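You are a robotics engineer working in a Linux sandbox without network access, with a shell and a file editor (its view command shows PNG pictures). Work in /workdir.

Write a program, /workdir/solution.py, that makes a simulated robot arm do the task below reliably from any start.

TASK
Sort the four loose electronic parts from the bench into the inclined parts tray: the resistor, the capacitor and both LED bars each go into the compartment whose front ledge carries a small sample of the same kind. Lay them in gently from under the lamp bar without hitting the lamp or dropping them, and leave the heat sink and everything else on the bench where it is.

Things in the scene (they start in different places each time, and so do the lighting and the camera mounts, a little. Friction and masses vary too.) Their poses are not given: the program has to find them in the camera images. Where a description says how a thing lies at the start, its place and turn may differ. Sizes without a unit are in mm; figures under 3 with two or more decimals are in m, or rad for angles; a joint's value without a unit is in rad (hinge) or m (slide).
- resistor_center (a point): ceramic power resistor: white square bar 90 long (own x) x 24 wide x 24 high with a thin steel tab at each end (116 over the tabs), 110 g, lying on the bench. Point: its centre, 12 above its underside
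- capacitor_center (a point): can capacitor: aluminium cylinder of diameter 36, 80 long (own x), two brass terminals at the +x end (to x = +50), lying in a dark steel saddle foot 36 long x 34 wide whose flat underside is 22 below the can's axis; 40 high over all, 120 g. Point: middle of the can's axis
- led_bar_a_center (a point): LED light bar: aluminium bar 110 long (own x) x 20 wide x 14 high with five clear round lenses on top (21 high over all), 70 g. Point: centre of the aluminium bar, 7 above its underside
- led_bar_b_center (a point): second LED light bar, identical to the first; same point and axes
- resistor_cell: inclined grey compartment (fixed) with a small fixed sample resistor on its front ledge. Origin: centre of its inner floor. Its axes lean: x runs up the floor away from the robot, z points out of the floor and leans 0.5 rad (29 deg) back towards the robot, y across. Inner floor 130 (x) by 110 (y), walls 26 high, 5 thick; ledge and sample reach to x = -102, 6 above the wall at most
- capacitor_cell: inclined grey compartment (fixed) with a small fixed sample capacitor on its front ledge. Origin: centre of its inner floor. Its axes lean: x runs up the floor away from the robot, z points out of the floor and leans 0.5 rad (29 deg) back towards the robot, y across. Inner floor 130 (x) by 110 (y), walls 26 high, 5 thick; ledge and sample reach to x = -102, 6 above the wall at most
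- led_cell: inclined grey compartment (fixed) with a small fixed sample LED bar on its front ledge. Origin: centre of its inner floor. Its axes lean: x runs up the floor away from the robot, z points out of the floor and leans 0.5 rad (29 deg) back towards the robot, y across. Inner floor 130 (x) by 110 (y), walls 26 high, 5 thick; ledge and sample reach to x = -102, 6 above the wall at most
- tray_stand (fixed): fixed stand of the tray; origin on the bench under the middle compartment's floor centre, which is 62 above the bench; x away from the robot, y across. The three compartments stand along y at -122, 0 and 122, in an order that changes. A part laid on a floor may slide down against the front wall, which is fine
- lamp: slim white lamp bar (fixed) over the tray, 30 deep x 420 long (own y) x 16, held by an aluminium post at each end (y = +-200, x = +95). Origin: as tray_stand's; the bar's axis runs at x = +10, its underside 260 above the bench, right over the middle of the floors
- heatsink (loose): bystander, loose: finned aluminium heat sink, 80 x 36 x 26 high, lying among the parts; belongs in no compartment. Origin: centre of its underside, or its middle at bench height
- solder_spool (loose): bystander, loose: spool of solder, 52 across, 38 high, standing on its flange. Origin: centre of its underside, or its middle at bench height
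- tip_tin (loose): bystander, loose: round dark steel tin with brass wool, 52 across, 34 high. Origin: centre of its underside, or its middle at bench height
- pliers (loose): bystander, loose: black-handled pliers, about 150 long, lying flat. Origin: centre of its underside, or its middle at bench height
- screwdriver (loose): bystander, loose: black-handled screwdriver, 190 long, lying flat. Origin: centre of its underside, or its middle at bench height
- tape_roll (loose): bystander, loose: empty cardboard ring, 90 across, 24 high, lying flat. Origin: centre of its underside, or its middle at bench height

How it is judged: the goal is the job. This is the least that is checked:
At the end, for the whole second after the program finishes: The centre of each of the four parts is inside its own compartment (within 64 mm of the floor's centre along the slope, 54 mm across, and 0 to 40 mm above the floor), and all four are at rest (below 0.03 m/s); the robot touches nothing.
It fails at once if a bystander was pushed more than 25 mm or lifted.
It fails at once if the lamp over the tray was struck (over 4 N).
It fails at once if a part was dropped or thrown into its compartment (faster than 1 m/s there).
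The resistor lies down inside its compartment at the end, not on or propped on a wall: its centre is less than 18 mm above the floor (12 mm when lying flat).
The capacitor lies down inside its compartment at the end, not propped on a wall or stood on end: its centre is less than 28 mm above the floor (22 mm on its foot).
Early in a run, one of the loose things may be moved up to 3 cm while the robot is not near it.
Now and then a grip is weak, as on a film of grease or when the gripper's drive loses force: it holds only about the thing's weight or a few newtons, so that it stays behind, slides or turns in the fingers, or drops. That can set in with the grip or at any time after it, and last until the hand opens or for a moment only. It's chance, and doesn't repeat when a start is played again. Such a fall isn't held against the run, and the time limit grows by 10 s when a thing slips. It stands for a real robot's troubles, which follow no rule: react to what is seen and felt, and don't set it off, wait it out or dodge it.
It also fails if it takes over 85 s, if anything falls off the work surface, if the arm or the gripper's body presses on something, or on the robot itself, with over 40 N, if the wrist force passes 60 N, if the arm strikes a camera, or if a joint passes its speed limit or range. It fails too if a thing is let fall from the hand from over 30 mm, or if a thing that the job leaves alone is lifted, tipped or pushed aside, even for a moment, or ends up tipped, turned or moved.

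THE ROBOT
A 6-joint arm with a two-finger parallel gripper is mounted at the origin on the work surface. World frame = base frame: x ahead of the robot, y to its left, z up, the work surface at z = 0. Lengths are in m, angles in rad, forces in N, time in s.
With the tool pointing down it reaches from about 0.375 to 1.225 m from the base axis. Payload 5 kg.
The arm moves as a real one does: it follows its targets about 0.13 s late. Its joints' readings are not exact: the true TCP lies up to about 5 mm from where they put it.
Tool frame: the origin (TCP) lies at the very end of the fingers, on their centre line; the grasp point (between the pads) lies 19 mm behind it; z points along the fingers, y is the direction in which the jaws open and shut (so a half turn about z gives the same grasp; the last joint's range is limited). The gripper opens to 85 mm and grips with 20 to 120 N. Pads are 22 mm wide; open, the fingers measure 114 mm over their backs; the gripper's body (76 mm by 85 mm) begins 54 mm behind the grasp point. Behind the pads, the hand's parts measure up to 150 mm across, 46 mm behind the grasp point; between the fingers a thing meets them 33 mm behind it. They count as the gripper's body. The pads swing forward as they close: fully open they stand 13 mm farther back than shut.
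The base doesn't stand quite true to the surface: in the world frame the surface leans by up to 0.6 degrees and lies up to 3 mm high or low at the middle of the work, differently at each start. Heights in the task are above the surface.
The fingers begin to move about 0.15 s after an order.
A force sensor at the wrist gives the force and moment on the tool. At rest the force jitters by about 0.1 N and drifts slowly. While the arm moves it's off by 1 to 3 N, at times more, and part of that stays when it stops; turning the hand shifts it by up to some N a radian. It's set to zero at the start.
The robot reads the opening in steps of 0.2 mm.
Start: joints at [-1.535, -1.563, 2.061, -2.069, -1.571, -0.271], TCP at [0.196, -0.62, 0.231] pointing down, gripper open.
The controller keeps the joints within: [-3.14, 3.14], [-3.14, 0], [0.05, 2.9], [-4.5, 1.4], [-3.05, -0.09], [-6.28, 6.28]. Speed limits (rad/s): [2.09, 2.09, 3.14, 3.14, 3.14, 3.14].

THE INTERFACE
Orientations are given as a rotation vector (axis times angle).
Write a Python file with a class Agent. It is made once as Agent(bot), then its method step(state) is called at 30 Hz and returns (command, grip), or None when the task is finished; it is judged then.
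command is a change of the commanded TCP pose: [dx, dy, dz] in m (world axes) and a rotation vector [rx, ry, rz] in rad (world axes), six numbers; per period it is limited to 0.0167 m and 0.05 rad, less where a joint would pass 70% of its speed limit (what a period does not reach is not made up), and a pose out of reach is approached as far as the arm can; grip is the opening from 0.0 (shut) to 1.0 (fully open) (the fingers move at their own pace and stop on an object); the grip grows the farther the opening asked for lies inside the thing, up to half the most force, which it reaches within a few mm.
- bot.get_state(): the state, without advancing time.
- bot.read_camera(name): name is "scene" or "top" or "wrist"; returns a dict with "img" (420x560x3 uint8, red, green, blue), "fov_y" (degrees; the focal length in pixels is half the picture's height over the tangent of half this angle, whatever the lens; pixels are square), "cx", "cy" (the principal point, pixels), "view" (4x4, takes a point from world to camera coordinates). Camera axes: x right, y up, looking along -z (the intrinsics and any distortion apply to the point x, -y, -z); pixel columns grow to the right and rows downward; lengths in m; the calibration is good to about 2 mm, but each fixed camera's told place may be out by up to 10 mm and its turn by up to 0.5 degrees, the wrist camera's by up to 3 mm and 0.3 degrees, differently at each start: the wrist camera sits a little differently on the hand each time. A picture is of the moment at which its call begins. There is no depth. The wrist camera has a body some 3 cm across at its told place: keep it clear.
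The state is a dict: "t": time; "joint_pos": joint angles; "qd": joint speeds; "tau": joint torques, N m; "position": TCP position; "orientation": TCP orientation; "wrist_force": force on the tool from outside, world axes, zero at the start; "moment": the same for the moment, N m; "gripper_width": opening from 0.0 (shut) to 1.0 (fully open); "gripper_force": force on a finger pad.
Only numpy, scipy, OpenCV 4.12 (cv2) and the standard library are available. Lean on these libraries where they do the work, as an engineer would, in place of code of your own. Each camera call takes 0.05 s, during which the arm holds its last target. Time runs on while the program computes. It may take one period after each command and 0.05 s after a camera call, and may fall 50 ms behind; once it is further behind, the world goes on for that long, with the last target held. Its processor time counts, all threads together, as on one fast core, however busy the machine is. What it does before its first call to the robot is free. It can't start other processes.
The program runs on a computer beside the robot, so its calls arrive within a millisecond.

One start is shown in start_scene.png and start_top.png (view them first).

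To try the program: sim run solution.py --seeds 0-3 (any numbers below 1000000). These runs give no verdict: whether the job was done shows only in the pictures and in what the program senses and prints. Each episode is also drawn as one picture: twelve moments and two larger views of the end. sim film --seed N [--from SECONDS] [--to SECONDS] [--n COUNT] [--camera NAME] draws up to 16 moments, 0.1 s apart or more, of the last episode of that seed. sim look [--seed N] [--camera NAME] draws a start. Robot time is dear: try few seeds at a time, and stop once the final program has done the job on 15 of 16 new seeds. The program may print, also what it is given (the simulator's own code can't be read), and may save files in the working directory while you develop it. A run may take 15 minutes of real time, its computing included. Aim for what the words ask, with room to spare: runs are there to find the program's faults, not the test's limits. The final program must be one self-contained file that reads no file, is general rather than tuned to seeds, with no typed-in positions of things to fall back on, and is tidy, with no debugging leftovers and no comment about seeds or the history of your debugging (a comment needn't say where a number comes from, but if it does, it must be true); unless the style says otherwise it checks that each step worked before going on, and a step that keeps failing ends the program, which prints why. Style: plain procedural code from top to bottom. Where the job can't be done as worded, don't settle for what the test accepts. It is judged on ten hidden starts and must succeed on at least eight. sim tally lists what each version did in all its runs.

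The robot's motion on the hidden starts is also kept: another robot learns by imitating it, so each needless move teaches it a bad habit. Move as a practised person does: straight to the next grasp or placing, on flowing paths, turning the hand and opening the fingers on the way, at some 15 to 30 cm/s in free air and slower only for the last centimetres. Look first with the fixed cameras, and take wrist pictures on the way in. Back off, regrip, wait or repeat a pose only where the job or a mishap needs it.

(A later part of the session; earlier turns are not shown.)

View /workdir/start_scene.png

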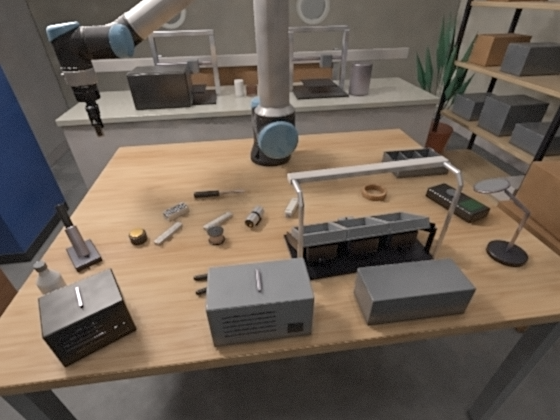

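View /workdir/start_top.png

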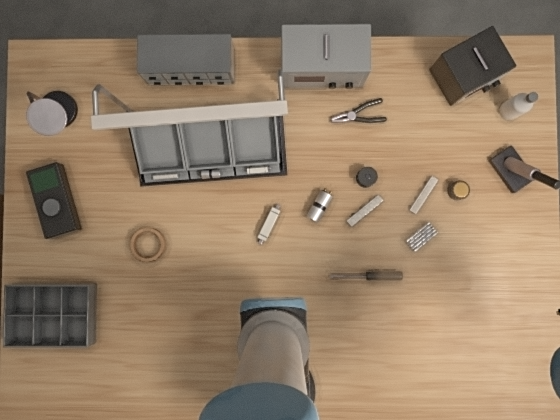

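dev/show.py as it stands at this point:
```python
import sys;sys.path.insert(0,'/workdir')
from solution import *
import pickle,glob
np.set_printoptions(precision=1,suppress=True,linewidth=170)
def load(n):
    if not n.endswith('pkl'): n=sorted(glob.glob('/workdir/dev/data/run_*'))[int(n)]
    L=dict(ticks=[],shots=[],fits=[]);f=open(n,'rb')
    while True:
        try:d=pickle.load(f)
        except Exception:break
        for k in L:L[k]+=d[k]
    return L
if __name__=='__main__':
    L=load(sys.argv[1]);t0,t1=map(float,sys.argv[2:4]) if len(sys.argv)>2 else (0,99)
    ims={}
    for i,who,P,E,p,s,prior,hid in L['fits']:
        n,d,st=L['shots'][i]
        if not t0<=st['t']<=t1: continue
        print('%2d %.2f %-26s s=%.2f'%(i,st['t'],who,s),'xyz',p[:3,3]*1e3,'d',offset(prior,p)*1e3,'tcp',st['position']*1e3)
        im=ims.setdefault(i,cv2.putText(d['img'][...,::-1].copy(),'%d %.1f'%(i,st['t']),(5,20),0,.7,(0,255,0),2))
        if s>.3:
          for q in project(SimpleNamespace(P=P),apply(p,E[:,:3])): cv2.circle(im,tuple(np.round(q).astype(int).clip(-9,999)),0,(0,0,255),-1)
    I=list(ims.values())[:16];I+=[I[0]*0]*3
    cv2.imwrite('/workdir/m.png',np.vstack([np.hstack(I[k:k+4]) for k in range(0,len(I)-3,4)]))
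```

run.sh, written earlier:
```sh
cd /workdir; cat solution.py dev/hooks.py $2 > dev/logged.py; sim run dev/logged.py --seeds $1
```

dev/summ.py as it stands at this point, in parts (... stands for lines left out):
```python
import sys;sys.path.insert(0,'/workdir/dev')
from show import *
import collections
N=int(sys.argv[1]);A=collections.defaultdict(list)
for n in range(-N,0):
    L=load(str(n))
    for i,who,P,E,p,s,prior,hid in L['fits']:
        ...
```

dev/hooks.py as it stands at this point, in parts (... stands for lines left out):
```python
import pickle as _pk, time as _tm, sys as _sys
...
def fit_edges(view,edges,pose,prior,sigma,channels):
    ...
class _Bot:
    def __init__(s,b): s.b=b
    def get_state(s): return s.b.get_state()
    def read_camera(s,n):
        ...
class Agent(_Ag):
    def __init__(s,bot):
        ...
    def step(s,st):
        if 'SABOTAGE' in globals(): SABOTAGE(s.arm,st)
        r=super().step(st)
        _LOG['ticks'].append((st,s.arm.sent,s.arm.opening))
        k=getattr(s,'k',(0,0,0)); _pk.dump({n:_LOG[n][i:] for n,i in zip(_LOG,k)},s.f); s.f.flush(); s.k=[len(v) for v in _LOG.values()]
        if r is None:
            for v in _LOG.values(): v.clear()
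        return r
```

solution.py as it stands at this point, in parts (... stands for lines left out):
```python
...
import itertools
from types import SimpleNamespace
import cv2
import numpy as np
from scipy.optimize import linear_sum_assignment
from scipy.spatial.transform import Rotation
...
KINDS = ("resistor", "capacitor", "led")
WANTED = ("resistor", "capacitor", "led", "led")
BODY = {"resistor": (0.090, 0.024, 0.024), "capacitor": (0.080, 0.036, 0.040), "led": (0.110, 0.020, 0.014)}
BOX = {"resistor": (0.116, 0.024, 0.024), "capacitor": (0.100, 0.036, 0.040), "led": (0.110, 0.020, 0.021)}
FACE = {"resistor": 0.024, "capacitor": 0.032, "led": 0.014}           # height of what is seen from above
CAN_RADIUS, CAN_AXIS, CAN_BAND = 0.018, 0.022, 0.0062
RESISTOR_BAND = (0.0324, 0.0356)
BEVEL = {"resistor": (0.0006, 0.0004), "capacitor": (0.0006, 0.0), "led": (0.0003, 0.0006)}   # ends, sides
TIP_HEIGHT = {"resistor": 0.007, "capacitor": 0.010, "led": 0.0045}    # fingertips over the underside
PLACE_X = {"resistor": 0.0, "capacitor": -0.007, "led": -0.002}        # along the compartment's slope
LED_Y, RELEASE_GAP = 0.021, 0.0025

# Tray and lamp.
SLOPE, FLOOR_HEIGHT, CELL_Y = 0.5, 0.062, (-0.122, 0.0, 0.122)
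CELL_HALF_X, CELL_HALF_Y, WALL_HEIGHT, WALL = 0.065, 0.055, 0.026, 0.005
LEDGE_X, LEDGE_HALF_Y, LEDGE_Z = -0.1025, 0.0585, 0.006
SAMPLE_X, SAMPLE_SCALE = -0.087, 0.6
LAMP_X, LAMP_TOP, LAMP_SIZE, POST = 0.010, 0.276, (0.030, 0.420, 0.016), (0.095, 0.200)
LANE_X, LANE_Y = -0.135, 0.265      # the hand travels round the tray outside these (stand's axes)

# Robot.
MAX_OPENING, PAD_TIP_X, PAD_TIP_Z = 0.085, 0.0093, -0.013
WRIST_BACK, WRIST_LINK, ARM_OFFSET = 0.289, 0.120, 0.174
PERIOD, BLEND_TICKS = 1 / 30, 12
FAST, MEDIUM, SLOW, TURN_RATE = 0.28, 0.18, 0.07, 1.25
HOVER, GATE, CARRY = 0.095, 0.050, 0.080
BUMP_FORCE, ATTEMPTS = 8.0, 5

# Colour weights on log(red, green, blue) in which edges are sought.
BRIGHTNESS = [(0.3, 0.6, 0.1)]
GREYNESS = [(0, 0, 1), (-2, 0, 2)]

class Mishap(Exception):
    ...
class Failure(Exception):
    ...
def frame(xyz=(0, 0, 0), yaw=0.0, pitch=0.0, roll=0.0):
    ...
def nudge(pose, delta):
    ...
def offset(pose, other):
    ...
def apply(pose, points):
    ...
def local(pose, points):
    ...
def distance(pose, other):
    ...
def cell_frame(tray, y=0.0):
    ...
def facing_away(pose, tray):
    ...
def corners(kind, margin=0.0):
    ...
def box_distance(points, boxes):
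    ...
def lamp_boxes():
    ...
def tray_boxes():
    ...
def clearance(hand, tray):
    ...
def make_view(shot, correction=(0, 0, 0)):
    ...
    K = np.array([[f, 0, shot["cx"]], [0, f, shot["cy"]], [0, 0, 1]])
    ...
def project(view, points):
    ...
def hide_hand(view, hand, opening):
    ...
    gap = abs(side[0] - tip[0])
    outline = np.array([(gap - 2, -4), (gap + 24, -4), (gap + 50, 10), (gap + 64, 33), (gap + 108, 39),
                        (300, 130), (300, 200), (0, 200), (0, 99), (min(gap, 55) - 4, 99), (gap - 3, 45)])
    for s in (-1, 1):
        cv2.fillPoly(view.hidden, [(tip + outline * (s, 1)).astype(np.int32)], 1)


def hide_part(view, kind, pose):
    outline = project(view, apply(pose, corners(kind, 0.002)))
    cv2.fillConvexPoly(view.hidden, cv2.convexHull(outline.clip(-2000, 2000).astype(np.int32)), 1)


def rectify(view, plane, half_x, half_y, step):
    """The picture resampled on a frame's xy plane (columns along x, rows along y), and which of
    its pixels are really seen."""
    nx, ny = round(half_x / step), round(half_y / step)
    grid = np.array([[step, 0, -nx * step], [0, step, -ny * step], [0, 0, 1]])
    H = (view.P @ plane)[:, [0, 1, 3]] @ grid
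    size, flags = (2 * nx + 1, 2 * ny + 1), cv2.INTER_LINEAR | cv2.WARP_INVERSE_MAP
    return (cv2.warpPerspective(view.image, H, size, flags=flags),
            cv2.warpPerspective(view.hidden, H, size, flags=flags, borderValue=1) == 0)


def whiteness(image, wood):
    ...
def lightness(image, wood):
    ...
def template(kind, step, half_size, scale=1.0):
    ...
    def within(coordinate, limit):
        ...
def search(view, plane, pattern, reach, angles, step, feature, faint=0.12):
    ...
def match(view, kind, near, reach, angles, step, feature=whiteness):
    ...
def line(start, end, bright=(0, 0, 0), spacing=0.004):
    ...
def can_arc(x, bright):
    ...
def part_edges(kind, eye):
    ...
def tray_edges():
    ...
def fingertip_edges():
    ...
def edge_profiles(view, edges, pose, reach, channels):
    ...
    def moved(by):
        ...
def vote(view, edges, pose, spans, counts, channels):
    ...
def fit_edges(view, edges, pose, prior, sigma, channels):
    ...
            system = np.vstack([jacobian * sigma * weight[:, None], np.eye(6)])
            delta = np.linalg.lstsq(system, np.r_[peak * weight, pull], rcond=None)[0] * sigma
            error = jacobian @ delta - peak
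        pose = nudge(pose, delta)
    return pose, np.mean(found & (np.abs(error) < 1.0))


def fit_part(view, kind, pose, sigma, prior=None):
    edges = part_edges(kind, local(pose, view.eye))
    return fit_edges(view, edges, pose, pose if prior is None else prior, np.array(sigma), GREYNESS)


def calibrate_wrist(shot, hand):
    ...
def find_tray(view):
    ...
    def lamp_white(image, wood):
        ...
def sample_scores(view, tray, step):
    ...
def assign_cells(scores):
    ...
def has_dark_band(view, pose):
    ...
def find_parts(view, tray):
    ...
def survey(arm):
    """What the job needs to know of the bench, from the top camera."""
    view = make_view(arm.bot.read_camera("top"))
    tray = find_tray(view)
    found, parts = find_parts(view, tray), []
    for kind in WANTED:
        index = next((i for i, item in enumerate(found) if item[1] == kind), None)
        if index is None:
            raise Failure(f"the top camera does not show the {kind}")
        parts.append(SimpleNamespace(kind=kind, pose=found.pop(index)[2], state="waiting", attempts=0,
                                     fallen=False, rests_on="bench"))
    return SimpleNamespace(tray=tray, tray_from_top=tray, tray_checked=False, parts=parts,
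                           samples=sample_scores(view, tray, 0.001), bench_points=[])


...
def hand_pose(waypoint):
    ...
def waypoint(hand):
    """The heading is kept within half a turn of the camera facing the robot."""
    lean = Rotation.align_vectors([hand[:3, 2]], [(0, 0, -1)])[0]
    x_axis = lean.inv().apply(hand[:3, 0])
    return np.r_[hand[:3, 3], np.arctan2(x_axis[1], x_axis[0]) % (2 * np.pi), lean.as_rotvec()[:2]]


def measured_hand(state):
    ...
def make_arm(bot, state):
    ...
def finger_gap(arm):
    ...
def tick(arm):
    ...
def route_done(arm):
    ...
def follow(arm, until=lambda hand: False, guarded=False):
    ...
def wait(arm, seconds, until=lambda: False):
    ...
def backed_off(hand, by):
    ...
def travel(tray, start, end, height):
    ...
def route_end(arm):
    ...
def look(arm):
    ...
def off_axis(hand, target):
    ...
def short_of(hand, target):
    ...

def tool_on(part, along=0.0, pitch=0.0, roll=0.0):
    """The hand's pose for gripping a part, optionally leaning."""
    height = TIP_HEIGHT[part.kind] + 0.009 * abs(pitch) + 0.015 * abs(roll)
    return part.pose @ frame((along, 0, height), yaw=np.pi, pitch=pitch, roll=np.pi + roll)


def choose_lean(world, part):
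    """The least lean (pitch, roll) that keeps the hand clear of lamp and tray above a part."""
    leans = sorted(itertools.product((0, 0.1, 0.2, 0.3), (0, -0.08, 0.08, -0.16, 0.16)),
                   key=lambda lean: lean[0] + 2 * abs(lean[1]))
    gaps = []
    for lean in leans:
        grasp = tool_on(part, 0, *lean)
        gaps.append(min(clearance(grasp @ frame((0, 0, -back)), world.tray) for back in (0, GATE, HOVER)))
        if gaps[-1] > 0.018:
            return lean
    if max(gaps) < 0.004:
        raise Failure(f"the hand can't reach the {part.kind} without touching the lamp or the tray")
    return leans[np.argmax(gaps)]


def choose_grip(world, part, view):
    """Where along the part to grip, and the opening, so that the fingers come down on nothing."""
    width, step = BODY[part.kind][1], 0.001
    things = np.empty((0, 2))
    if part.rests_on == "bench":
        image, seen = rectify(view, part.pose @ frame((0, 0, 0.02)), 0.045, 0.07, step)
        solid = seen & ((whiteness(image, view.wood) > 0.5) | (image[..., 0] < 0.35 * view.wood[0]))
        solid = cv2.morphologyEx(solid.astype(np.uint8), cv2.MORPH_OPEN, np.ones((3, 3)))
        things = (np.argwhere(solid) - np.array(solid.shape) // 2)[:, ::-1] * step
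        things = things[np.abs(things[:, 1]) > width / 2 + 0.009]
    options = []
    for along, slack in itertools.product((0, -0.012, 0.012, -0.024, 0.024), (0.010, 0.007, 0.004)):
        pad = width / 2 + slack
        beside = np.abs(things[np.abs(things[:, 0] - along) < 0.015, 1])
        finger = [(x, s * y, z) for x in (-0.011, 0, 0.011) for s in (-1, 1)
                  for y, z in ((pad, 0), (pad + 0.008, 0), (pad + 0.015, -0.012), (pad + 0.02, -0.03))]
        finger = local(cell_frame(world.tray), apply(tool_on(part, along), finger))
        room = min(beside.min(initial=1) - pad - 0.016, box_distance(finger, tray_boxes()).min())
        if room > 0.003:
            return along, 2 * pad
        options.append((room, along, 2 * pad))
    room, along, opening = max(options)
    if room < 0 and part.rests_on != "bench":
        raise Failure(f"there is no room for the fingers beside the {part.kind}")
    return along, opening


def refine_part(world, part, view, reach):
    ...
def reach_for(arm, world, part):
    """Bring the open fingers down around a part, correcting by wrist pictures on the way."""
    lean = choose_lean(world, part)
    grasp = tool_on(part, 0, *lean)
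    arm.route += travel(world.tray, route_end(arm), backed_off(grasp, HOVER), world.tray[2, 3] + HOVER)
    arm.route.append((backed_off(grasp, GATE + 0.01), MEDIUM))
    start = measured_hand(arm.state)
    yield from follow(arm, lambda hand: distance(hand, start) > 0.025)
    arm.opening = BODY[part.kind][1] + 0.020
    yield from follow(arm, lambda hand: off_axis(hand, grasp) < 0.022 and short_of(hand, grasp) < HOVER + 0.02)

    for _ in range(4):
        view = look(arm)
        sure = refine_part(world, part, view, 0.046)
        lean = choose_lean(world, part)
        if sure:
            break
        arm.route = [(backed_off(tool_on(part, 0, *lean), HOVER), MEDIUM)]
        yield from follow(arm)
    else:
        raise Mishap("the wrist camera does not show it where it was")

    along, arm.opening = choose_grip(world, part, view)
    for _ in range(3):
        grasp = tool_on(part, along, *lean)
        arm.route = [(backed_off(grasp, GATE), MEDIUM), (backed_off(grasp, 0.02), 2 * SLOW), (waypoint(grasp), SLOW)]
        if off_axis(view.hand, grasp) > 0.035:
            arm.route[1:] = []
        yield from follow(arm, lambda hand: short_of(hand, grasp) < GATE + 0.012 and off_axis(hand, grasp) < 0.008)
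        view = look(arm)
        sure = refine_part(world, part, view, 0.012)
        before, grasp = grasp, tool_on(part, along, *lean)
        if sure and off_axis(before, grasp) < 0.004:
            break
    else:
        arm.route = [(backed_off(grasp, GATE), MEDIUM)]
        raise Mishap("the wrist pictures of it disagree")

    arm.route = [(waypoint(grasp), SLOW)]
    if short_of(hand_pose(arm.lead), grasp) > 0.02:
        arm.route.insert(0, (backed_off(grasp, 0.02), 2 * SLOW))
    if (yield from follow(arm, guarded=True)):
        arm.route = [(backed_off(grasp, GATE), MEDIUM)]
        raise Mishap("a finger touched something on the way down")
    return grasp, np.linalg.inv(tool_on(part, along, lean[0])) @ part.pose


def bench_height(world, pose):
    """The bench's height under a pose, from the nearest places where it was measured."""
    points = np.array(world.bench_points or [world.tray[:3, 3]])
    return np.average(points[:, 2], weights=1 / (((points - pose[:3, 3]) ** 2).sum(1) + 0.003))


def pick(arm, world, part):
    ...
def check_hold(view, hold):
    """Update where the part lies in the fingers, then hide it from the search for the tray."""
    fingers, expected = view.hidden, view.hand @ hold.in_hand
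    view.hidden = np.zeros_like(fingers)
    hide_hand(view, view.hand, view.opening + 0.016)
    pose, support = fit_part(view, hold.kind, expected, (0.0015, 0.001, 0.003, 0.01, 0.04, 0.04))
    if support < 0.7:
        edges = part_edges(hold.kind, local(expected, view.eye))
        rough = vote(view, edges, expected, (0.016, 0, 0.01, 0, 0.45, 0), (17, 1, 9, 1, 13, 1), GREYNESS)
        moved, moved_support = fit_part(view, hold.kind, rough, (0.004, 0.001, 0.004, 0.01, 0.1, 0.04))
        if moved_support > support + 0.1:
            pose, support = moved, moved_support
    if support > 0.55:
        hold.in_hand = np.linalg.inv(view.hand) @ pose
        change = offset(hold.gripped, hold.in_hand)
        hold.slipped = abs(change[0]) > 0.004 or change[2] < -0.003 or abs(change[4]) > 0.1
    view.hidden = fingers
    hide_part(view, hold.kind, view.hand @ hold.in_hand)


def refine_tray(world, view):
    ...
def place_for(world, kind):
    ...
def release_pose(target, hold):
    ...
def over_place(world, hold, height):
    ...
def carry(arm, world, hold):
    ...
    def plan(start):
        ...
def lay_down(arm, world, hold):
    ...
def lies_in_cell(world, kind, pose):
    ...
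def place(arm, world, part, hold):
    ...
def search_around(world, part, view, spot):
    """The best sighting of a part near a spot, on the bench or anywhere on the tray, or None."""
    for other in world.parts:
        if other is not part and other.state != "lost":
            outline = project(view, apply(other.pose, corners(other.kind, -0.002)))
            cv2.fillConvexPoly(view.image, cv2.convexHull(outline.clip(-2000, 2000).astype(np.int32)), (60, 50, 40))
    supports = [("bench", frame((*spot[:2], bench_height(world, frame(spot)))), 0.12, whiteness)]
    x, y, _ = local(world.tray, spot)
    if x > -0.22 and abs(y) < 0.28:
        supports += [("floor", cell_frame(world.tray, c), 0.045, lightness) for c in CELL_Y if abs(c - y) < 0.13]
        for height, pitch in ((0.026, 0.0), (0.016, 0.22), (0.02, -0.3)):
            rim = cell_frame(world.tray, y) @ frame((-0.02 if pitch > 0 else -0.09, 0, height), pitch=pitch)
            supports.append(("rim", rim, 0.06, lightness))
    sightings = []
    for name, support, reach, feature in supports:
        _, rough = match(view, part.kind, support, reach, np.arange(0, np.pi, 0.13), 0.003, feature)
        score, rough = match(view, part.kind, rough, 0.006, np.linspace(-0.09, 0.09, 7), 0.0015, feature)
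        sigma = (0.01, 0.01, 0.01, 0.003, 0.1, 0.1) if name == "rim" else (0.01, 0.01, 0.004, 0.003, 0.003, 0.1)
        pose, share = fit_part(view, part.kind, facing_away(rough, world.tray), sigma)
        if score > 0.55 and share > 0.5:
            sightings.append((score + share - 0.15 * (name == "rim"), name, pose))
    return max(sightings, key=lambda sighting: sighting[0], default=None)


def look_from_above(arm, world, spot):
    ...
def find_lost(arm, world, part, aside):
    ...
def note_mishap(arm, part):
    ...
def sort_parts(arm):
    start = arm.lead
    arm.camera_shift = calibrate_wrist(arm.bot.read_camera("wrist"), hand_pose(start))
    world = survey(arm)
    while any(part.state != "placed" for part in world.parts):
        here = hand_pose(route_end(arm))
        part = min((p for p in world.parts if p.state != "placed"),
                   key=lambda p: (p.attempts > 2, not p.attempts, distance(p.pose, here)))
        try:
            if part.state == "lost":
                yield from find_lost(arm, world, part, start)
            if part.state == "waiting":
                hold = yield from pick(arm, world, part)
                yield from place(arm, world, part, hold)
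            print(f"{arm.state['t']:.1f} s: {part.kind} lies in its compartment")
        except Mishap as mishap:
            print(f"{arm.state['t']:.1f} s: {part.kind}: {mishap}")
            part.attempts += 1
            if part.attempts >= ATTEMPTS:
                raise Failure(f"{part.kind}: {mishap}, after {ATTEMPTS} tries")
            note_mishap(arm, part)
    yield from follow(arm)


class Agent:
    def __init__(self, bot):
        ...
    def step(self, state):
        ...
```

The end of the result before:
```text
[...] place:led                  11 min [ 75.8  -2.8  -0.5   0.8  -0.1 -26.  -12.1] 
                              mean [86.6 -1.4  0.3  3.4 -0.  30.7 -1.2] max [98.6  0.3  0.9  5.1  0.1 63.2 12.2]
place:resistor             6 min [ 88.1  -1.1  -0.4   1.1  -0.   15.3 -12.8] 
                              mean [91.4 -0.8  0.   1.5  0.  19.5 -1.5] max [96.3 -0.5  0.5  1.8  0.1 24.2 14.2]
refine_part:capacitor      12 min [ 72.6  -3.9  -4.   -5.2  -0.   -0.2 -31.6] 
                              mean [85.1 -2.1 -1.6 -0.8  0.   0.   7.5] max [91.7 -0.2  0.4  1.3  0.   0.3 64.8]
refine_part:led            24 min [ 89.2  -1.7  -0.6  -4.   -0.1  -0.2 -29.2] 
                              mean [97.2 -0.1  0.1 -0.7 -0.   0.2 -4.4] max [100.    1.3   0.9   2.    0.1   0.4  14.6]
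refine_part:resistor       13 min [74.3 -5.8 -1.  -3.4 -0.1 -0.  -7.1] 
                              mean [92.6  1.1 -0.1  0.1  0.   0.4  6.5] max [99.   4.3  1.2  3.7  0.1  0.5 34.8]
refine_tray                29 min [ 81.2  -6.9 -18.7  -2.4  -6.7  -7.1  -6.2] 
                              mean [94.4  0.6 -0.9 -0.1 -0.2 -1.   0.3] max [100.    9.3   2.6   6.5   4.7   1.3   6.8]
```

```bash
cd /workdir; python3 dev/show.py dev/data/run_1799221658014.pkl 17 30; python3 - <<'E'
import sys;sys.path.insert(0,'dev')
from show import *
L=load('dev/data/run_1799221658014.pkl')
for st,sent,o in L['ticks'][-32:]: print('%.2f'%st['t'],st['position']*1e3,sent[:3]*1e3,'%.1f %.1f %.1f'%(o*1e3,st['gripper_width']*85,st['gripper_force']),st['wrist_force'])
E
```

View /workdir/m.png

```text
15 17.53 check_hold:capacitor       s=0.85 xyz [424.3 211.4  33.9] d [-0.4  0.   1.3 -0.  -2.3  0.7] tcp [424.6 211.1  42.5]
16 18.38 check_hold:capacitor       s=0.82 xyz [548.9 310.4  97.7] d [-0.3 -0.   0.1  0.1  7.9 -6.2] tcp [546.9 310.  106. ]
16 18.38 refine_tray                s=0.91 xyz [637.6 220.2  63.9] d [ 0.   0.8 -0.4 -0.9  0.  -0.4] tcp [546.9 310.  106. ]
17 19.97 place:capacitor            s=0.85 xyz [605.8 342.3  52.2] d [ -1.1  -2.4   3.2  -0.1  13.8 -79.7] tcp [608.6 340.3  86.1]
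18 22.55 refine_part:led            s=1.00 xyz [ 548.5 -217.2   -2.4] d [ 1.3 -0.3 -2.4  0.   0.2 -4.2] tcp [ 538.7 -224.2   94.2]
19 23.03 refine_part:led            s=0.91 xyz [ 548.8 -216.6   -3.7] d [-0.2  0.7 -1.3  0.   0.3 -1.2] tcp [ 551.  -232.2   51.5]
22.08 [ 527.2 -102.2   97.2] [ 530.8 -145.6   97.8] 40.0 39.9 0.0 [ 0.5 -0.5  0.6]
22.12 [ 528.1 -111.4   97.4] [ 531.7 -154.9   98. ] 40.0 39.9 0.0 [-0.5 -0.6  0.9]
22.15 [ 528.9 -120.7   97.5] [ 532.6 -164.2   98.2] 40.0 39.9 0.0 [-0.5 -0.2  1.9]
22.18 [ 529.8 -130.    97.7] [ 533.4 -173.5   98.3] 40.0 39.9 0.0 [-0.1  0.2  1. ]
22.22 [ 530.7 -139.3   97.8] [ 534.3 -182.8   98.5] 40.0 39.9 0.0 [ 0.2 -0.2  0.4]
22.25 [ 531.5 -148.6   98. ] [ 535.2 -192.1   98.6] 40.0 39.9 0.0 [-0.9 -1.3 -0.1]
22.28 [ 532.4 -157.9   98.1] [ 536.  -201.1   98.6] 40.0 39.9 0.0 [-0.5 -0.5  0.5]
22.32 [ 533.3 -167.2   98.3] [ 536.9 -209.6   98.3] 40.0 39.9 0.0 [0.  0.1 0.3]
22.35 [ 534.2 -176.4   98.4] [ 537.6 -217.4   97.4] 40.0 39.9 0.0 [0.1 0.3 0.1]
22.38 [ 535.1 -185.6   98.5] [ 538.2 -224.3   96. ] 40.0 39.9 0.0 [ 0.6 -1.   1.3]
22.42 [ 535.9 -194.5   98.4] [ 538.8 -230.2   93.9] 40.0 39.9 0.0 [-0.3 -1.   1. ]
22.45 [ 536.7 -203.    98. ] [ 539.2 -234.9   91. ] 40.0 39.9 0.0 [-0.8 -1.1  0.4]
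22.48 [ 537.5 -210.8   97.3] [ 539.6 -238.5   87.6] 40.0 39.9 0.0 [ 0.1 -0.8  0.2]
22.52 [ 538.1 -218.    96. ] [ 539.8 -241.    83.8] 40.0 39.9 0.0 [ 0.  -1.   0.5]
22.55 [ 538.7 -224.2   94.2] [ 540.1 -242.5   79.9] 40.0 39.9 0.0 [ 0.2 -1.1  0.6]
22.63 [ 539.5 -235.1   88.2] [ 540.5 -243.    75.9] 40.0 39.9 0.0 [-0.1 -1.4  0.1]
22.67 [ 539.7 -237.5   86.1] [ 541.1 -242.7   72. ] 40.0 39.9 0.0 [-0.4 -0.8  0.5]
22.70 [ 539.9 -239.4   83.7] [ 542.1 -241.6   68.3] 40.0 39.9 0.0 [-0.4 -0.5  1.2]
22.73 [ 540.3 -240.7   80.8] [ 543.4 -240.2   65. ] 40.0 39.9 0.0 [-0.5 -0.9  0.7]
22.77 [ 540.7 -241.4   77.6] [ 545.  -238.5   62. ] 40.0 39.9 0.0 [-1.3 -1.   0.4]
22.80 [ 541.3 -241.4   74.2] [ 546.8 -236.6   59.1] 40.0 39.9 0.0 [-1.1 -1.1  0.3]
22.83 [ 542.2 -240.9   70.8] [ 548.6 -234.6   56.2] 40.0 39.9 0.0 [-1.2 -0.6 -0.3]
22.87 [ 543.2 -240.    67.5] [ 550.5 -232.6   53.1] 40.0 39.9 0.0 [-0.9 -0.6  0. ]
22.90 [ 544.6 -238.7   64.3] [ 552.2 -230.7   49.7] 40.0 39.9 0.0 [-0.9 -1.   0. ]
22.93 [ 546.1 -237.2   61.2] [ 553.6 -229.2   45.9] 40.0 39.9 0.0 [-0.5 -0.6 -0.2]
22.97 [ 547.7 -235.5   58.1] [ 554.8 -227.9   42. ] 40.0 39.9 0.0 [-0.9 -0.3 -0.4]
23.00 [ 549.4 -233.8   54.9] [ 555.6 -227.1   37.9] 40.0 39.9 0.0 [-1.  -0.4  0.4]
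23.03 [ 551.  -232.2   51.5] [ 556.  -226.6   33.9] 40.0 39.9 0.0 [-0.6 -0.1  0.4]
23.12 [ 553.8 -228.9   43.3] [ 556.2 -226.4   30. ] 40.0 39.9 0.0 [-0.4  0.  -0.6]
23.15 [ 554.5 -228.2   40.8] [ 556.3 -226.3   26.3] 40.0 39.9 0.0 [-0.3 -0.   0.9]
23.18 [ 555.1 -227.6   38.1] [ 556.3 -226.3   22.8] 40.0 39.9 0.0 [ 0.4 -0.   0.9]
23.22 [ 555.6 -227.2   35.1] [ 555.6 -227.2   37.1] 40.0 39.9 40.6 [-14.2   7.5  73.4]
```

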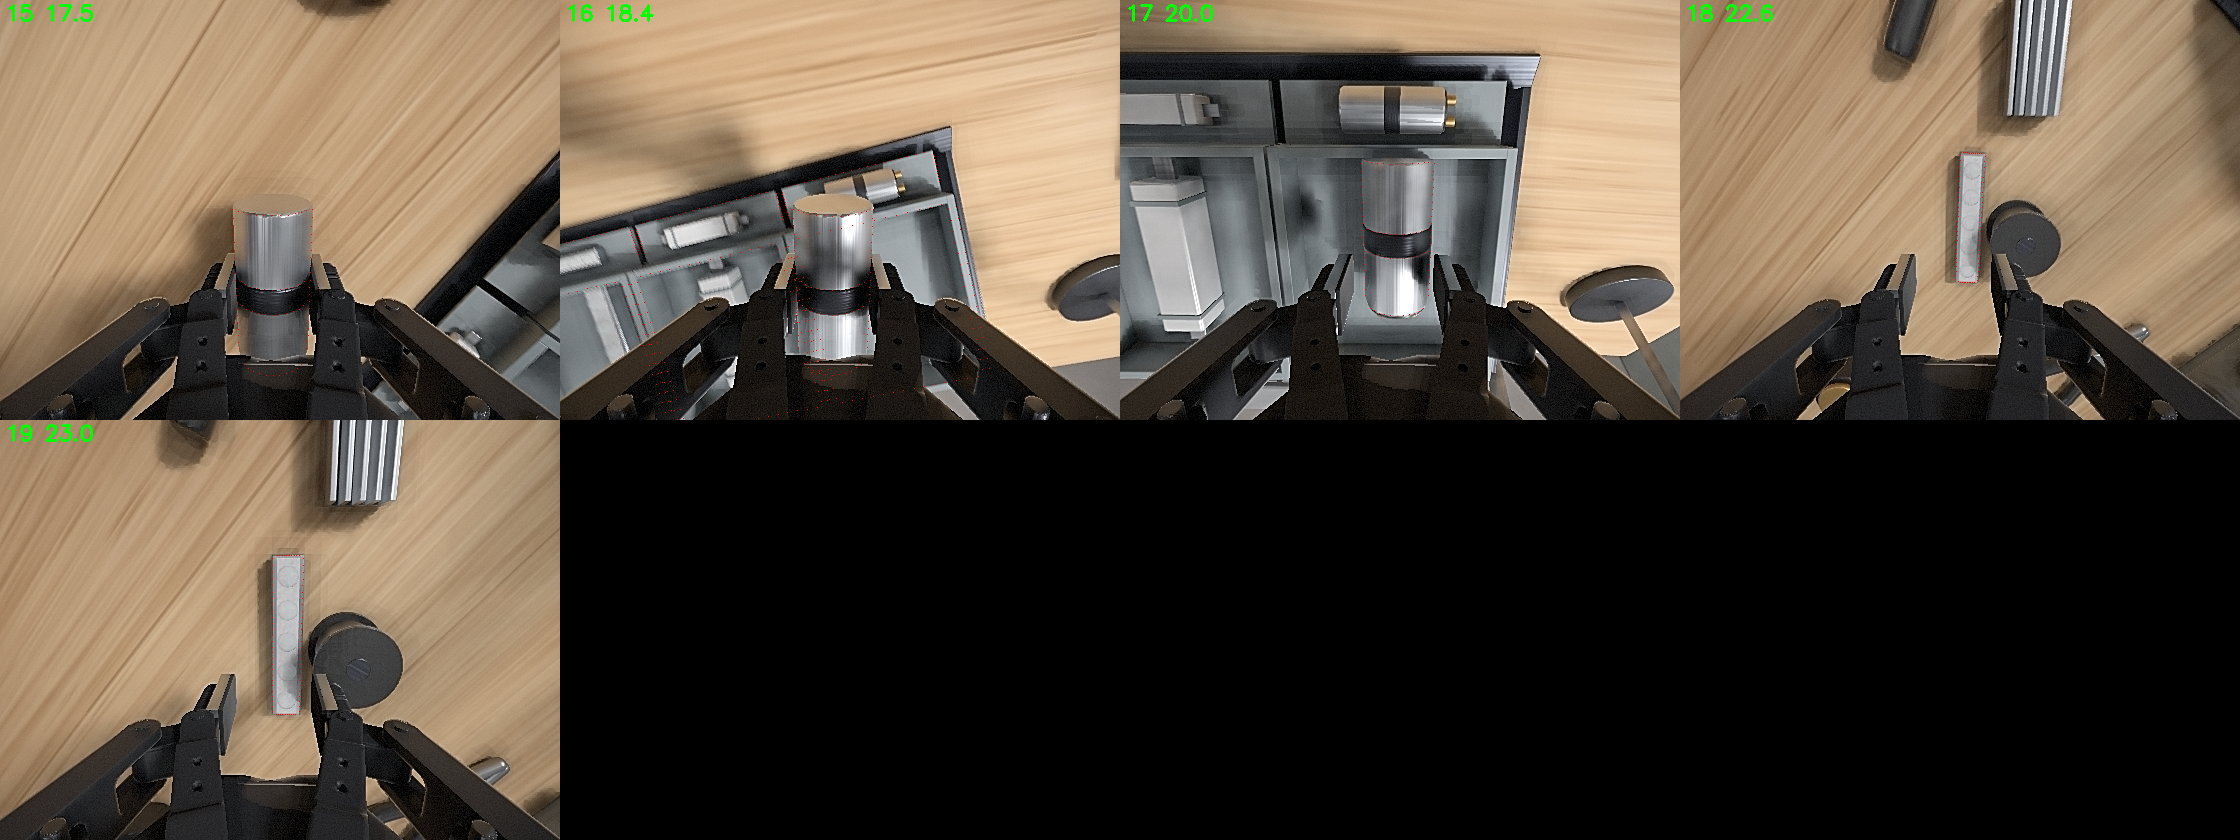

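```bash
cd /workdir; python3 - <<'E'
s=open('solution.py').read()
def rep(a,b):
    global s
    assert s.count(a)==1,a
    s=s.replace(a,b)
a=s.index('def choose_grip');b=s.index('def bench_height')
s=s[:a]+'''def things_beside(view, part):
    """Points on either side of a part (its own x, y) that are not seen to be bare bench."""
    step = 0.001
    image, seen = rectify(view, part.pose @ frame((0, 0, 0.02)), 0.07, 0.065, step)
    image = cv2.blur(image, (3, 3)) + 1
    blueness, red = image[..., 2] / image[..., 0], image[..., 0]
    bare = min(np.percentile(blueness[seen], 35), 0.85) if seen.any() else 0
    taken = ~seen | (blueness > 0.55 * bare + 0.45) | (red < 0.22 * view.wood[0])
    taken = cv2.morphologyEx(taken.astype(np.uint8), cv2.MORPH_OPEN, np.ones((3, 3)))
    points = (np.argwhere(taken) - np.array(taken.shape) // 2)[:, ::-1] * step
    return points[np.abs(points[:, 1]) > BODY[part.kind][1] / 2 + 0.008]


def choose_grip(world, part, view):
    """Where along the part to grip, the opening, and the room that this leaves around the fingers.
    Grips beyond the middle are no use: they would bring the hand too near the lamp."""
    length, width, _ = BODY[part.kind]
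    things = things_beside(view, part) if part.rests_on == "bench" else np.empty((0, 2))
    places = (0, -0.008, 0.008, *np.linspace(-0.016, max(0.002 - length / 2, -0.047), 5))
    options = []
    for along, slack in itertools.product(places, (0.010, 0.006, 0.003)):
        pad = width / 2 + slack
        finger = [(x, s * y, z) for x in (-0.011, 0, 0.011) for s in (-1, 1)
                  for y, z in ((pad, 0), (pad + 0.008, 0), (pad + 0.015, -0.012), (pad + 0.019, -0.03))]
        finger = local(cell_frame(world.tray), apply(tool_on(part, along), finger))
        room = min(box_distance(finger, tray_boxes()).min(),
                   np.maximum(np.abs(things[:, 0] - along) - 0.013, np.abs(things[:, 1]) - pad - 0.018).min(initial=1))
        if room > 0.003:
            return along, 2 * pad, room
        options.append((along, 2 * pad, room))
    return max(options, key=lambda option: option[2])


def sight_part(world, part, view):
    """Find a part within some centimetres of where it was thought to be. True if the fit is sure."""
    feature = whiteness if part.rests_on == "bench" else lightness
    reach, turn = (0.015, 0.15) if part.fallen else (0.046, 0.36)
    score, rough = match(view, part.kind, part.pose, reach, np.linspace(-turn, turn, 7), 0.002, feature)
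    if score < 0.5:
        return False
    for twin in world.parts:
        if twin.kind == part.kind and twin.state == "waiting" and distance(twin.pose, rough) < distance(part.pose, rough):
            twin.pose = part.pose
    part.pose = rough
    return confirm_part(part, view, 0.006)


def confirm_part(part, view, height_sigma):
    """Fit a part that is within millimetres of its pose. True if the fit is sure."""
    edges = part_edges(part.kind, local(part.pose, view.eye))
    rough = vote(view, edges, part.pose, (0.006, 0.004, 0, 0, 0, 0.06), (9, 7, 1, 1, 1, 5), GREYNESS)
    pitch_sigma = 0.05 if part.rests_on == "rim" else 0.003
    pose, support = fit_part(view, part.kind, rough, (0.01, 0.01, height_sigma, 0.003, pitch_sigma, 0.1))
    sure = support > (0.5 if part.fallen else 0.65) and abs(offset(part.pose, pose)[2]) < 0.012
    if sure:
        part.pose = pose
    return sure


def hover_over(arm, world, part):
    """Fly to a part, opening the fingers on the way, and find it. Returns the wrist picture."""
    grasp = tool_on(part, 0, *choose_lean(world, part))
    arm.route += travel(world.tray, route_end(arm), backed_off(grasp, HOVER), world.tray[2, 3] + HOVER)
    arm.route.append((backed_off(grasp, GATE + 0.01), MEDIUM))
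    start = measured_hand(arm.state)
    yield from follow(arm, lambda hand: distance(hand, start) > 0.025)
    arm.opening = BODY[part.kind][1] + 0.020
    yield from follow(arm, lambda hand: off_axis(hand, grasp) < 0.022 and hand[:3, 0] @ grasp[:3, 0] > 0.95
                      and GATE + 0.025 < short_of(hand, grasp) < HOVER + 0.02)
    for _ in range(3):
        view = look(arm)
        if sight_part(world, part, view):
            return view
        yield from rise_over(arm, world, part)
    raise Mishap("the wrist camera does not show it where it was")


def rise_over(arm, world, part):
    """Stop where the wrist camera sees a part and the bench beside it past the fingers."""
    arm.route = [(backed_off(tool_on(part, 0.008, *choose_lean(world, part)), HOVER), MEDIUM)]
    yield from follow(arm)


def find_grip(arm, world, part):
    """A grip with room for the fingers: on the near half of the part, or else, with the hand turned
    round, on the other half."""
    for turned in (False, True):
        view = yield from hover_over(arm, world, part)
        along, opening, room = choose_grip(world, part, view)
        if room < 0.003 or along < -0.02:
            yield from rise_over(arm, world, part)
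            view = look(arm)
            confirm_part(part, view, 0.003)
            along, opening, room = choose_grip(world, part, view)
        # Last of all, the pads alone may still fit, since they are thinner than the fingers.
        if room > (-0.008 if part.crowded and part.rests_on == "bench" else 0):
            return along, opening, room
        if not turned:
            part.pose = part.pose @ frame(yaw=np.pi)
    part.crowded = True
    raise Mishap("there is no room for the fingers beside it")


def reach_for(arm, world, part):
    """Bring the open fingers down around a part, with a last wrist picture on the way."""
    along, arm.opening, room = yield from find_grip(arm, world, part)
    lean = choose_lean(world, part, along)
    grasp = tool_on(part, along, *lean)
    arm.route = [(backed_off(grasp, GATE), MEDIUM)]
    if room > 0.003 and off_axis(hand_pose(arm.lead), grasp) < 0.015:
        arm.route.append((backed_off(grasp, 0.03), 2 * SLOW))
    yield from follow(arm, lambda hand: short_of(hand, grasp) < GATE + 0.015 and off_axis(hand, grasp) < 0.008)
    if not confirm_part(part, look(arm), 0.0015):
        arm.route = [(backed_off(grasp, GATE + 0.02), MEDIUM)]
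        raise Mishap("the wrist pictures of it disagree")

    grasp = tool_on(part, along, *lean)
    if room > 0.003:
        height = min(GATE, short_of(hand_pose(arm.lead), grasp))
        arm.route = [(backed_off(grasp, height), MEDIUM), (backed_off(grasp, 0.02), 2 * SLOW), (waypoint(grasp), SLOW)]
    else:
        arm.route = [(backed_off(grasp, 0.042), SLOW), (waypoint(grasp), CREEP)]
    if (yield from follow(arm, guarded=True)):
        arm.route = [(backed_off(grasp, GATE + 0.02), MEDIUM)]
        raise Mishap("a finger touched something on the way down")
    return grasp, np.linalg.inv(tool_on(part, along, lean[0])) @ part.pose


'''+s[b:]
rep('def choose_lean(world, part):','def choose_lean(world, part, along=0.0):')
rep('grasp = tool_on(part, 0, *lean)\n        gaps','grasp = tool_on(part, along, *lean)\n        gaps')
rep('FAST, MEDIUM, SLOW, TURN_RATE = 0.28, 0.18, 0.07, 1.25','FAST, MEDIUM, SLOW, CREEP, TURN_RATE = 0.28, 0.18, 0.07, 0.012, 1.25')
rep('"led": -0.002}','"led": 0.0}   ')
rep('fallen=False, rests_on','fallen=False, crowded=False, rests_on')
rep('key=lambda p: (p.attempts > 2,','key=lambda p: (p.crowded or p.attempts > 2,')
rep('''    """The heading is kept within half a turn of the camera facing the robot."""''','''    """The heading is kept within the one turn that the last joint's range allows."""''')
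rep('''    return np.r_[hand[:3, 3], np.arctan2(x_axis[1], x_axis[0]) % (2 * np.pi), lean.as_rotvec()[:2]]''','''    heading = (np.arctan2(x_axis[1], x_axis[0]) - LEAST_HEADING) % (2 * np.pi) + LEAST_HEADING
    return np.r_[hand[:3, 3], heading, lean.as_rotvec()[:2]]''')
rep('WRIST_BACK, WRIST_LINK, ARM_OFFSET = 0.289, 0.120, 0.174','WRIST_BACK, WRIST_LINK, ARM_OFFSET, LEAST_HEADING = 0.289, 0.120, 0.174, 0.8')
rep('fingers, expected = view.hidden, view.hand @ hold.in_hand','fingers, expected = view.hidden, view.hand @ (hold.in_hand if hold.slipped else hold.gripped)')
rep('''def fit_part(view, kind, pose, sigma, prior=None):''','''def fit_part(view, kind, pose, sigma):''')
rep('pose if prior is None else prior,','pose,')
open('solution.py','w').write(s)
E
cat > dev/t8.py <<'E'
import sys;sys.path.insert(0,'/workdir/dev')
from show import *
ims=[]
for n in range(-int(sys.argv[1]),0):
    L=load(str(n));f=L['fits'][0];sh=offset(f[6],f[4])[:3];last=-9
    tray=[f[4] for f in L['fits'] if f[1]=='refine_tray'][-1]@np.linalg.inv(cell_frame(np.eye(4)))
    for i,who,P,E,p,s,prior,hid in L['fits']:
        k=who.split(':')[-1]
        if who.startswith('place'): print('  in cell',k,offset(cell_frame(tray),p)*1e3)
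        if not who.startswith(('refine_part','confirm_part')): continue
        if i==last+1: continue
        last=i;_,d,st=L['shots'][i];H=measured_hand(st);v=make_view(d,H[:3,:3]@sh);hide_hand(v,H,st['gripper_width']*.085)
        part=SimpleNamespace(kind=k,pose=p,rests_on='bench');g=choose_grip(SimpleNamespace(tray=tray),part,v)
        im=rectify(v,p@frame((0,0,.02)),.07,.065,.0005)[0][...,::-1].astype(np.uint8).copy()
        for x,y in things_beside(v,part): im[int(round(y*2000))+130,int(round(x*2000))+140]=(0,0,255)
        for s_ in(-1,1): cv2.rectangle(im,(int((g[0]-.013)*2000+140),int(s_*g[1]*1000+130)),(int((g[0]+.013)*2000+140),int(s_*(g[1]*1000+36)+130)),(0,255,0))
        cv2.putText(im,'%.0f'%(g[2]*1e3),(3,15),0,.5,(255,0,0),2);ims.append(im)
ims+=[ims[0]*0]*6
cv2.imwrite('m.png',np.vstack([np.hstack(ims[k:k+7]) for k in range(0,len(ims)-6,7)]))
E
python3 dev/t8.py 7
```

View /workdir/m.png

```text
  in cell capacitor [ -22.6 -121.7   -3.8   -0.3   17.2  121.9]
  in cell led [-10.2 142.6   0.8   2.   20.4  -3.8]
  in cell resistor [-9.1 -0.9  1.1  0.1 27.4 -1.2]
  in cell led [-10.4 100.2   0.4  -0.   21.   -6.4]
  in cell capacitor [-23.8 119.5  -0.6  -0.4  10.5   0.5]
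  in cell resistor [  -8.9 -122.4    0.9   -0.1   25.3  -12.8]
  in cell led [ -8.7  20.3  -0.8   1.1  38.2 -12.2]
  in cell led [  8.7 -21.2   1.4  -0.    8.6  -5.2]
  in cell capacitor [-24.3   1.    0.4   1.    8.5   0.8]
  in cell led [  -9.1 -101.8    2.     1.6   59.1    9.1]
  in cell resistor [ -6.1 122.9   2.9  -0.3  16.    8.4]
  in cell led [ -15.2 -142.9    4.4   -0.1  -21.9   -8.6]
  in cell led [  -9.6 -103.1    0.6    1.8   39.    13.9]
  in cell resistor [-8.6 -1.7  2.   0.8 16.4 -8.8]
  in cell capacitor [-25.9 124.    0.2  -0.6  13.8   0.3]
  in cell capacitor [-24.4 120.4   0.   -0.2   5.1 -31.1]
  in cell led [-4.9 21.2  4.  -0.8 49.6 -3.7]
  in cell resistor [  -8.9 -123.5    1.2    0.8   22.7   -7.1]
  in cell led [ -5.9 -20.4   5.1  -0.   63.2  -4.1]
  in cell led [ -7.1 144.5   3.7  -3.1 -24.    4.6]
  in cell resistor [-7.6  0.7  1.3 -0.1 18.1 13.6]
  in cell led [-15.2 101.8   1.7  -0.3  21.9   1.3]
  in cell capacitor [ -25.1 -120.1   -1.2   -0.4   11.2   -0.4]
  in cell resistor [-7.1  0.1  2.5 -0.2 22.1 -4.1]
  in cell capacitor [-23.9 121.9   1.3  -0.7  11.8 -10.2]
  in cell led [ -10.4 -101.6    3.4   -0.5   49.5   -6.3]
  in cell led [ -11.1 -142.4    4.2   -0.1   60.3   -3.3]
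```

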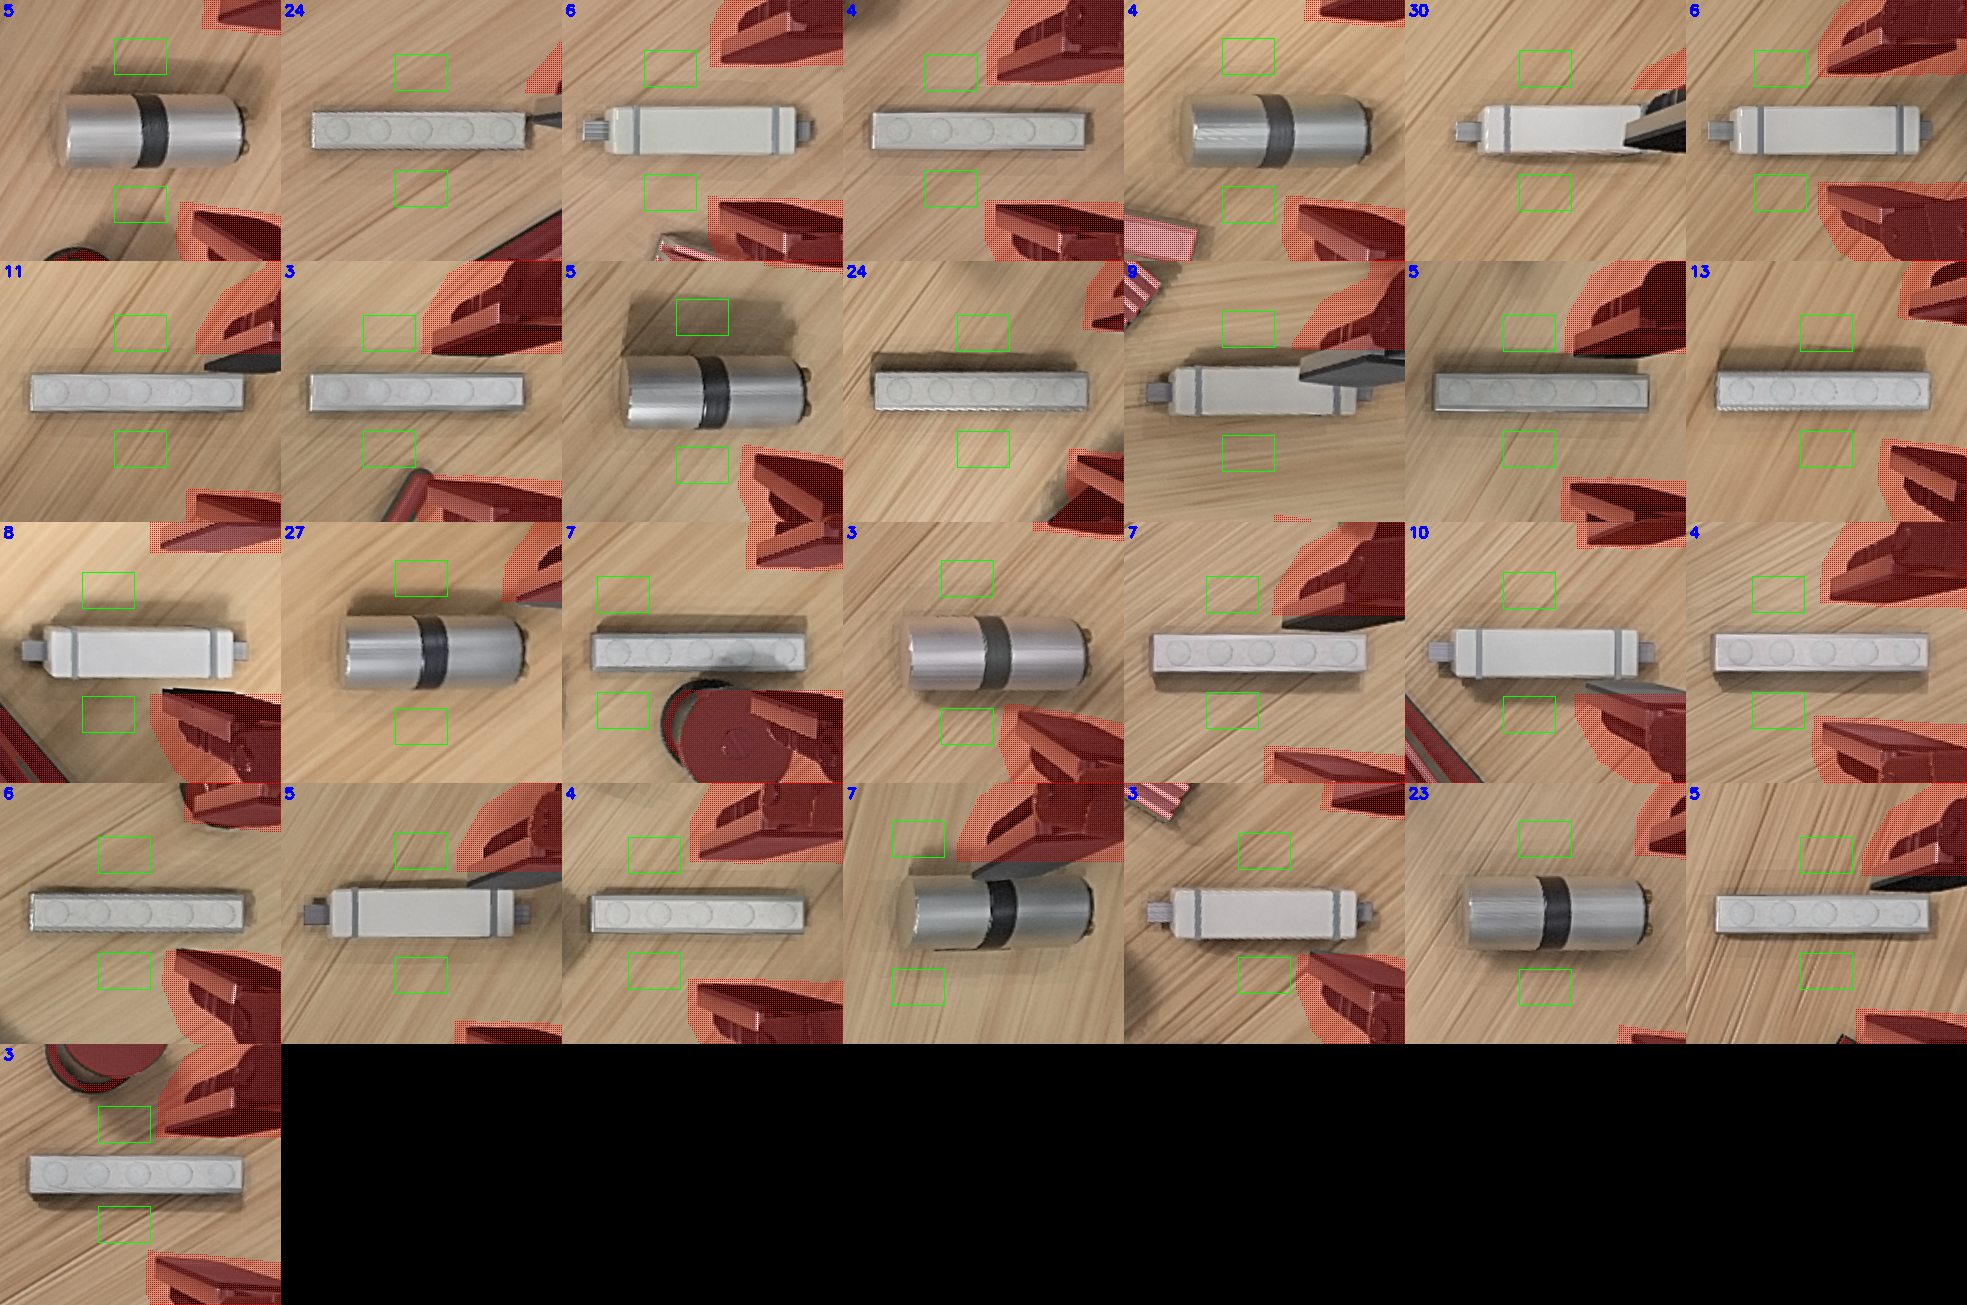

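```bash
cd /workdir; python3 - <<'E'
s=open('solution.py').read()
def rep(a,b):
    global s
    assert s.count(a)==1,a
    s=s.replace(a,b)
rep('HOVER, GATE, CARRY = 0.095,','HOVER, GATE, CARRY = 0.115,')
rep('''    grasp = tool_on(part, 0, *choose_lean(world, part))
    arm.route += travel(world.tray, route_end(arm), backed_off(grasp, HOVER), world.tray[2, 3] + HOVER)''','''    grasp = tool_on(part, 0.004, *choose_lean(world, part))
    arm.route += travel(world.tray, route_end(arm), backed_off(grasp, HOVER), world.tray[2, 3] + HOVER - 0.01)''')
rep('''def rectify(''','''def hide_front_wall(view, tray):
    """The front wall and ledge, which cover the lower end of a part on the floor."""
    outline = [(x, y, WALL_HEIGHT) for x, y in ((LEDGE_X, -0.19), (LEDGE_X, 0.19), (-0.0625, 0.19), (-0.0625, -0.19))]
    hide_hull(view, apply(cell_frame(tray), outline))


def rectify(''')
rep('''def hide_part(view, kind, pose):
    outline = project(view, apply(pose, corners(kind, 0.002)))
    cv2.fillConvexPoly(view.hidden, cv2.convexHull(outline.clip(-2000, 2000).astype(np.int32)), 1)
''','''def hull_in(view, points):
    return cv2.convexHull(project(view, points).clip(-5000, 5000).astype(np.int32))


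def hide_hull(view, points):
    cv2.fillConvexPoly(view.hidden, hull_in(view, points), 1)
''')
rep('hide_part(view, hold.kind, view.hand @ hold.in_hand)','hide_hull(view, apply(view.hand @ hold.in_hand, corners(hold.kind, 0.002)))')
rep('''            outline = project(view, apply(other.pose, corners(other.kind, -0.002)))
            cv2.fillConvexPoly(view.image, cv2.convexHull(outline.clip(-2000, 2000).astype(np.int32)), (60, 50, 40))''','''            cv2.fillConvexPoly(view.image, hull_in(view, apply(other.pose, corners(other.kind, -0.002))), (60, 50, 40))''')
rep('''    view = look(arm)
    edges = part_edges(part.kind, local(part.pose, view.eye))''','''    view = look(arm)
    hide_front_wall(view, world.tray)
    edges = part_edges(part.kind, local(part.pose, view.eye))''')
open('solution.py','w').write(s)
h=open('dev/hooks.py').read()
h=h.replace("        if 'SABOTAGE' in globals(): SABOTAGE(s.arm,st)\n","").replace("        _LOG['ticks']","        if 'SABOTAGE' in globals() and r is not None: r=SABOTAGE(s,st,r)\n        _LOG['ticks']")
open('dev/hooks.py','w').write(h)
E
cat > dev/sab.py <<'E'

_pl=place
def place(arm,world,part,hold):
    arm.dev=SimpleNamespace(world=world,part=part,t=arm.state['t'],first=not getattr(part,'dev',0),open=None)
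    part.dev=1
    if arm.dev.first: arm.devn=getattr(arm,'devn',-1)+1
    yield from _pl(arm,world,part,hold)
def SABOTAGE(s,st,r):
    a=s.arm;d=getattr(a,'dev',None)
    if d is None or not d.first: return r
    if d.open is None and a.held_width:
        how,v=PLAN[a.devn];p=local(d.world.tray,st['position']);cy=assign_cells(d.world.samples)[d.part.kind]
        if (how=='t' and st['t']-d.t>=v) or (how=='x' and p[0]>v and abs(p[1]-cy)<.09 and p[2]>.075):
            d.open=st['t'];d.w=a.held_width;print('   dev: letting go',d.part.kind,how,v,'at %.1f'%st['t'])
    if d.open is not None and st['t']-d.open<.2: return r[0],(d.w+.003)/.085
    return r
E
python3 dev/t7.py | tail -15
(cat dev/sab.py; echo "PLAN=[('t',0),('t',.7),('x',-.05),('x',-.13)]") > dev/s1.py; bash dev/run.sh 2-3 dev/s1.py
```

```text
(np.float64(2.0620258630845916), np.float64(-1.5350063868828898), np.float64(0.5063272148006983)) expect 2.061,-1.535
seed 2: ran (73.55 s, 1.02 s of it while the program computed)
  peaks (forces smoothed over 0.04 s; joint_speed as a share of its limit): {'wrist_N': 10.79, 'joint_speed': 0.51}
  printed:
    /workdir/dev/data/run_1799221871213.pkl
       dev: letting go led t 0 at 4.1
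    4.5 s: led: it slipped out of the fingers
    11.3 s: led lies in its compartment
       dev: letting go resistor t 0.7 at 15.0
    15.4 s: resistor: it slipped out of the fingers
    22.1 s: resistor: there is no room for the fingers beside it
    30.6 s: led lies in its compartment
       dev: letting go capacitor x -0.13 at 34.4
    35.0 s: capacitor: it slipped out of the fingers
    39.8 s: capacitor: no camera shows where it is
    48.4 s: capacitor: no camera shows where it is
    56.6 s: resistor: there is no room for the fingers beside it
    64.4 s: resistor: there is no room for the fingers beside it
    72.2 s: resistor: there is no room for the fingers beside it
    stopped: resistor: there is no room for the fingers beside it, after 5 tries
seed 3: stopped at 24.37 s: the force at the wrist passed 60 N (24.37 s, 0.41 s of it while the program computed)
  peaks (forces smoothed over 0.04 s; joint_speed as a share of its limit): {'wrist_N': 62.66, 'joint_speed': 0.49}
  printed:
    /workdir/dev/data/run_1799221871137.pkl
       dev: letting go capacitor t 0 at 4.3
    8.7 s: capacitor lies in its compartment
       dev: letting go led t 0.7 at 12.0
    12.5 s: led: it slipped out of the fingers
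    18.1 s: led lies in its compartment
       dev: letting go resistor x -0.05 at 23.9
seed 2 drawn, picture: /workdir/pics/film_13_2.png
seed 3 drawn, picture: /workdir/pics/film_13_3.png
2 run
Traceback (most recent call last):
  File "/workdir/dev/t7.py", line 37, in <module>
    arm.route=[(backed_off(g,GATE+.01),MEDIUM)];arm.route+=travel(tray,route_end(arm),over_place(w,hold,GATE),CARRY+.007)
                                                                                      ~~~~~~~~~~^^^^^^^^^^^^^
  File "/workdir/solution.py", line 876, in over_place
    if not world.tray_checked:
           ^^^^^^^^^^^^^^^^^^
AttributeError: 'types.SimpleNamespace' object has no attribute 'tray_checked'
```

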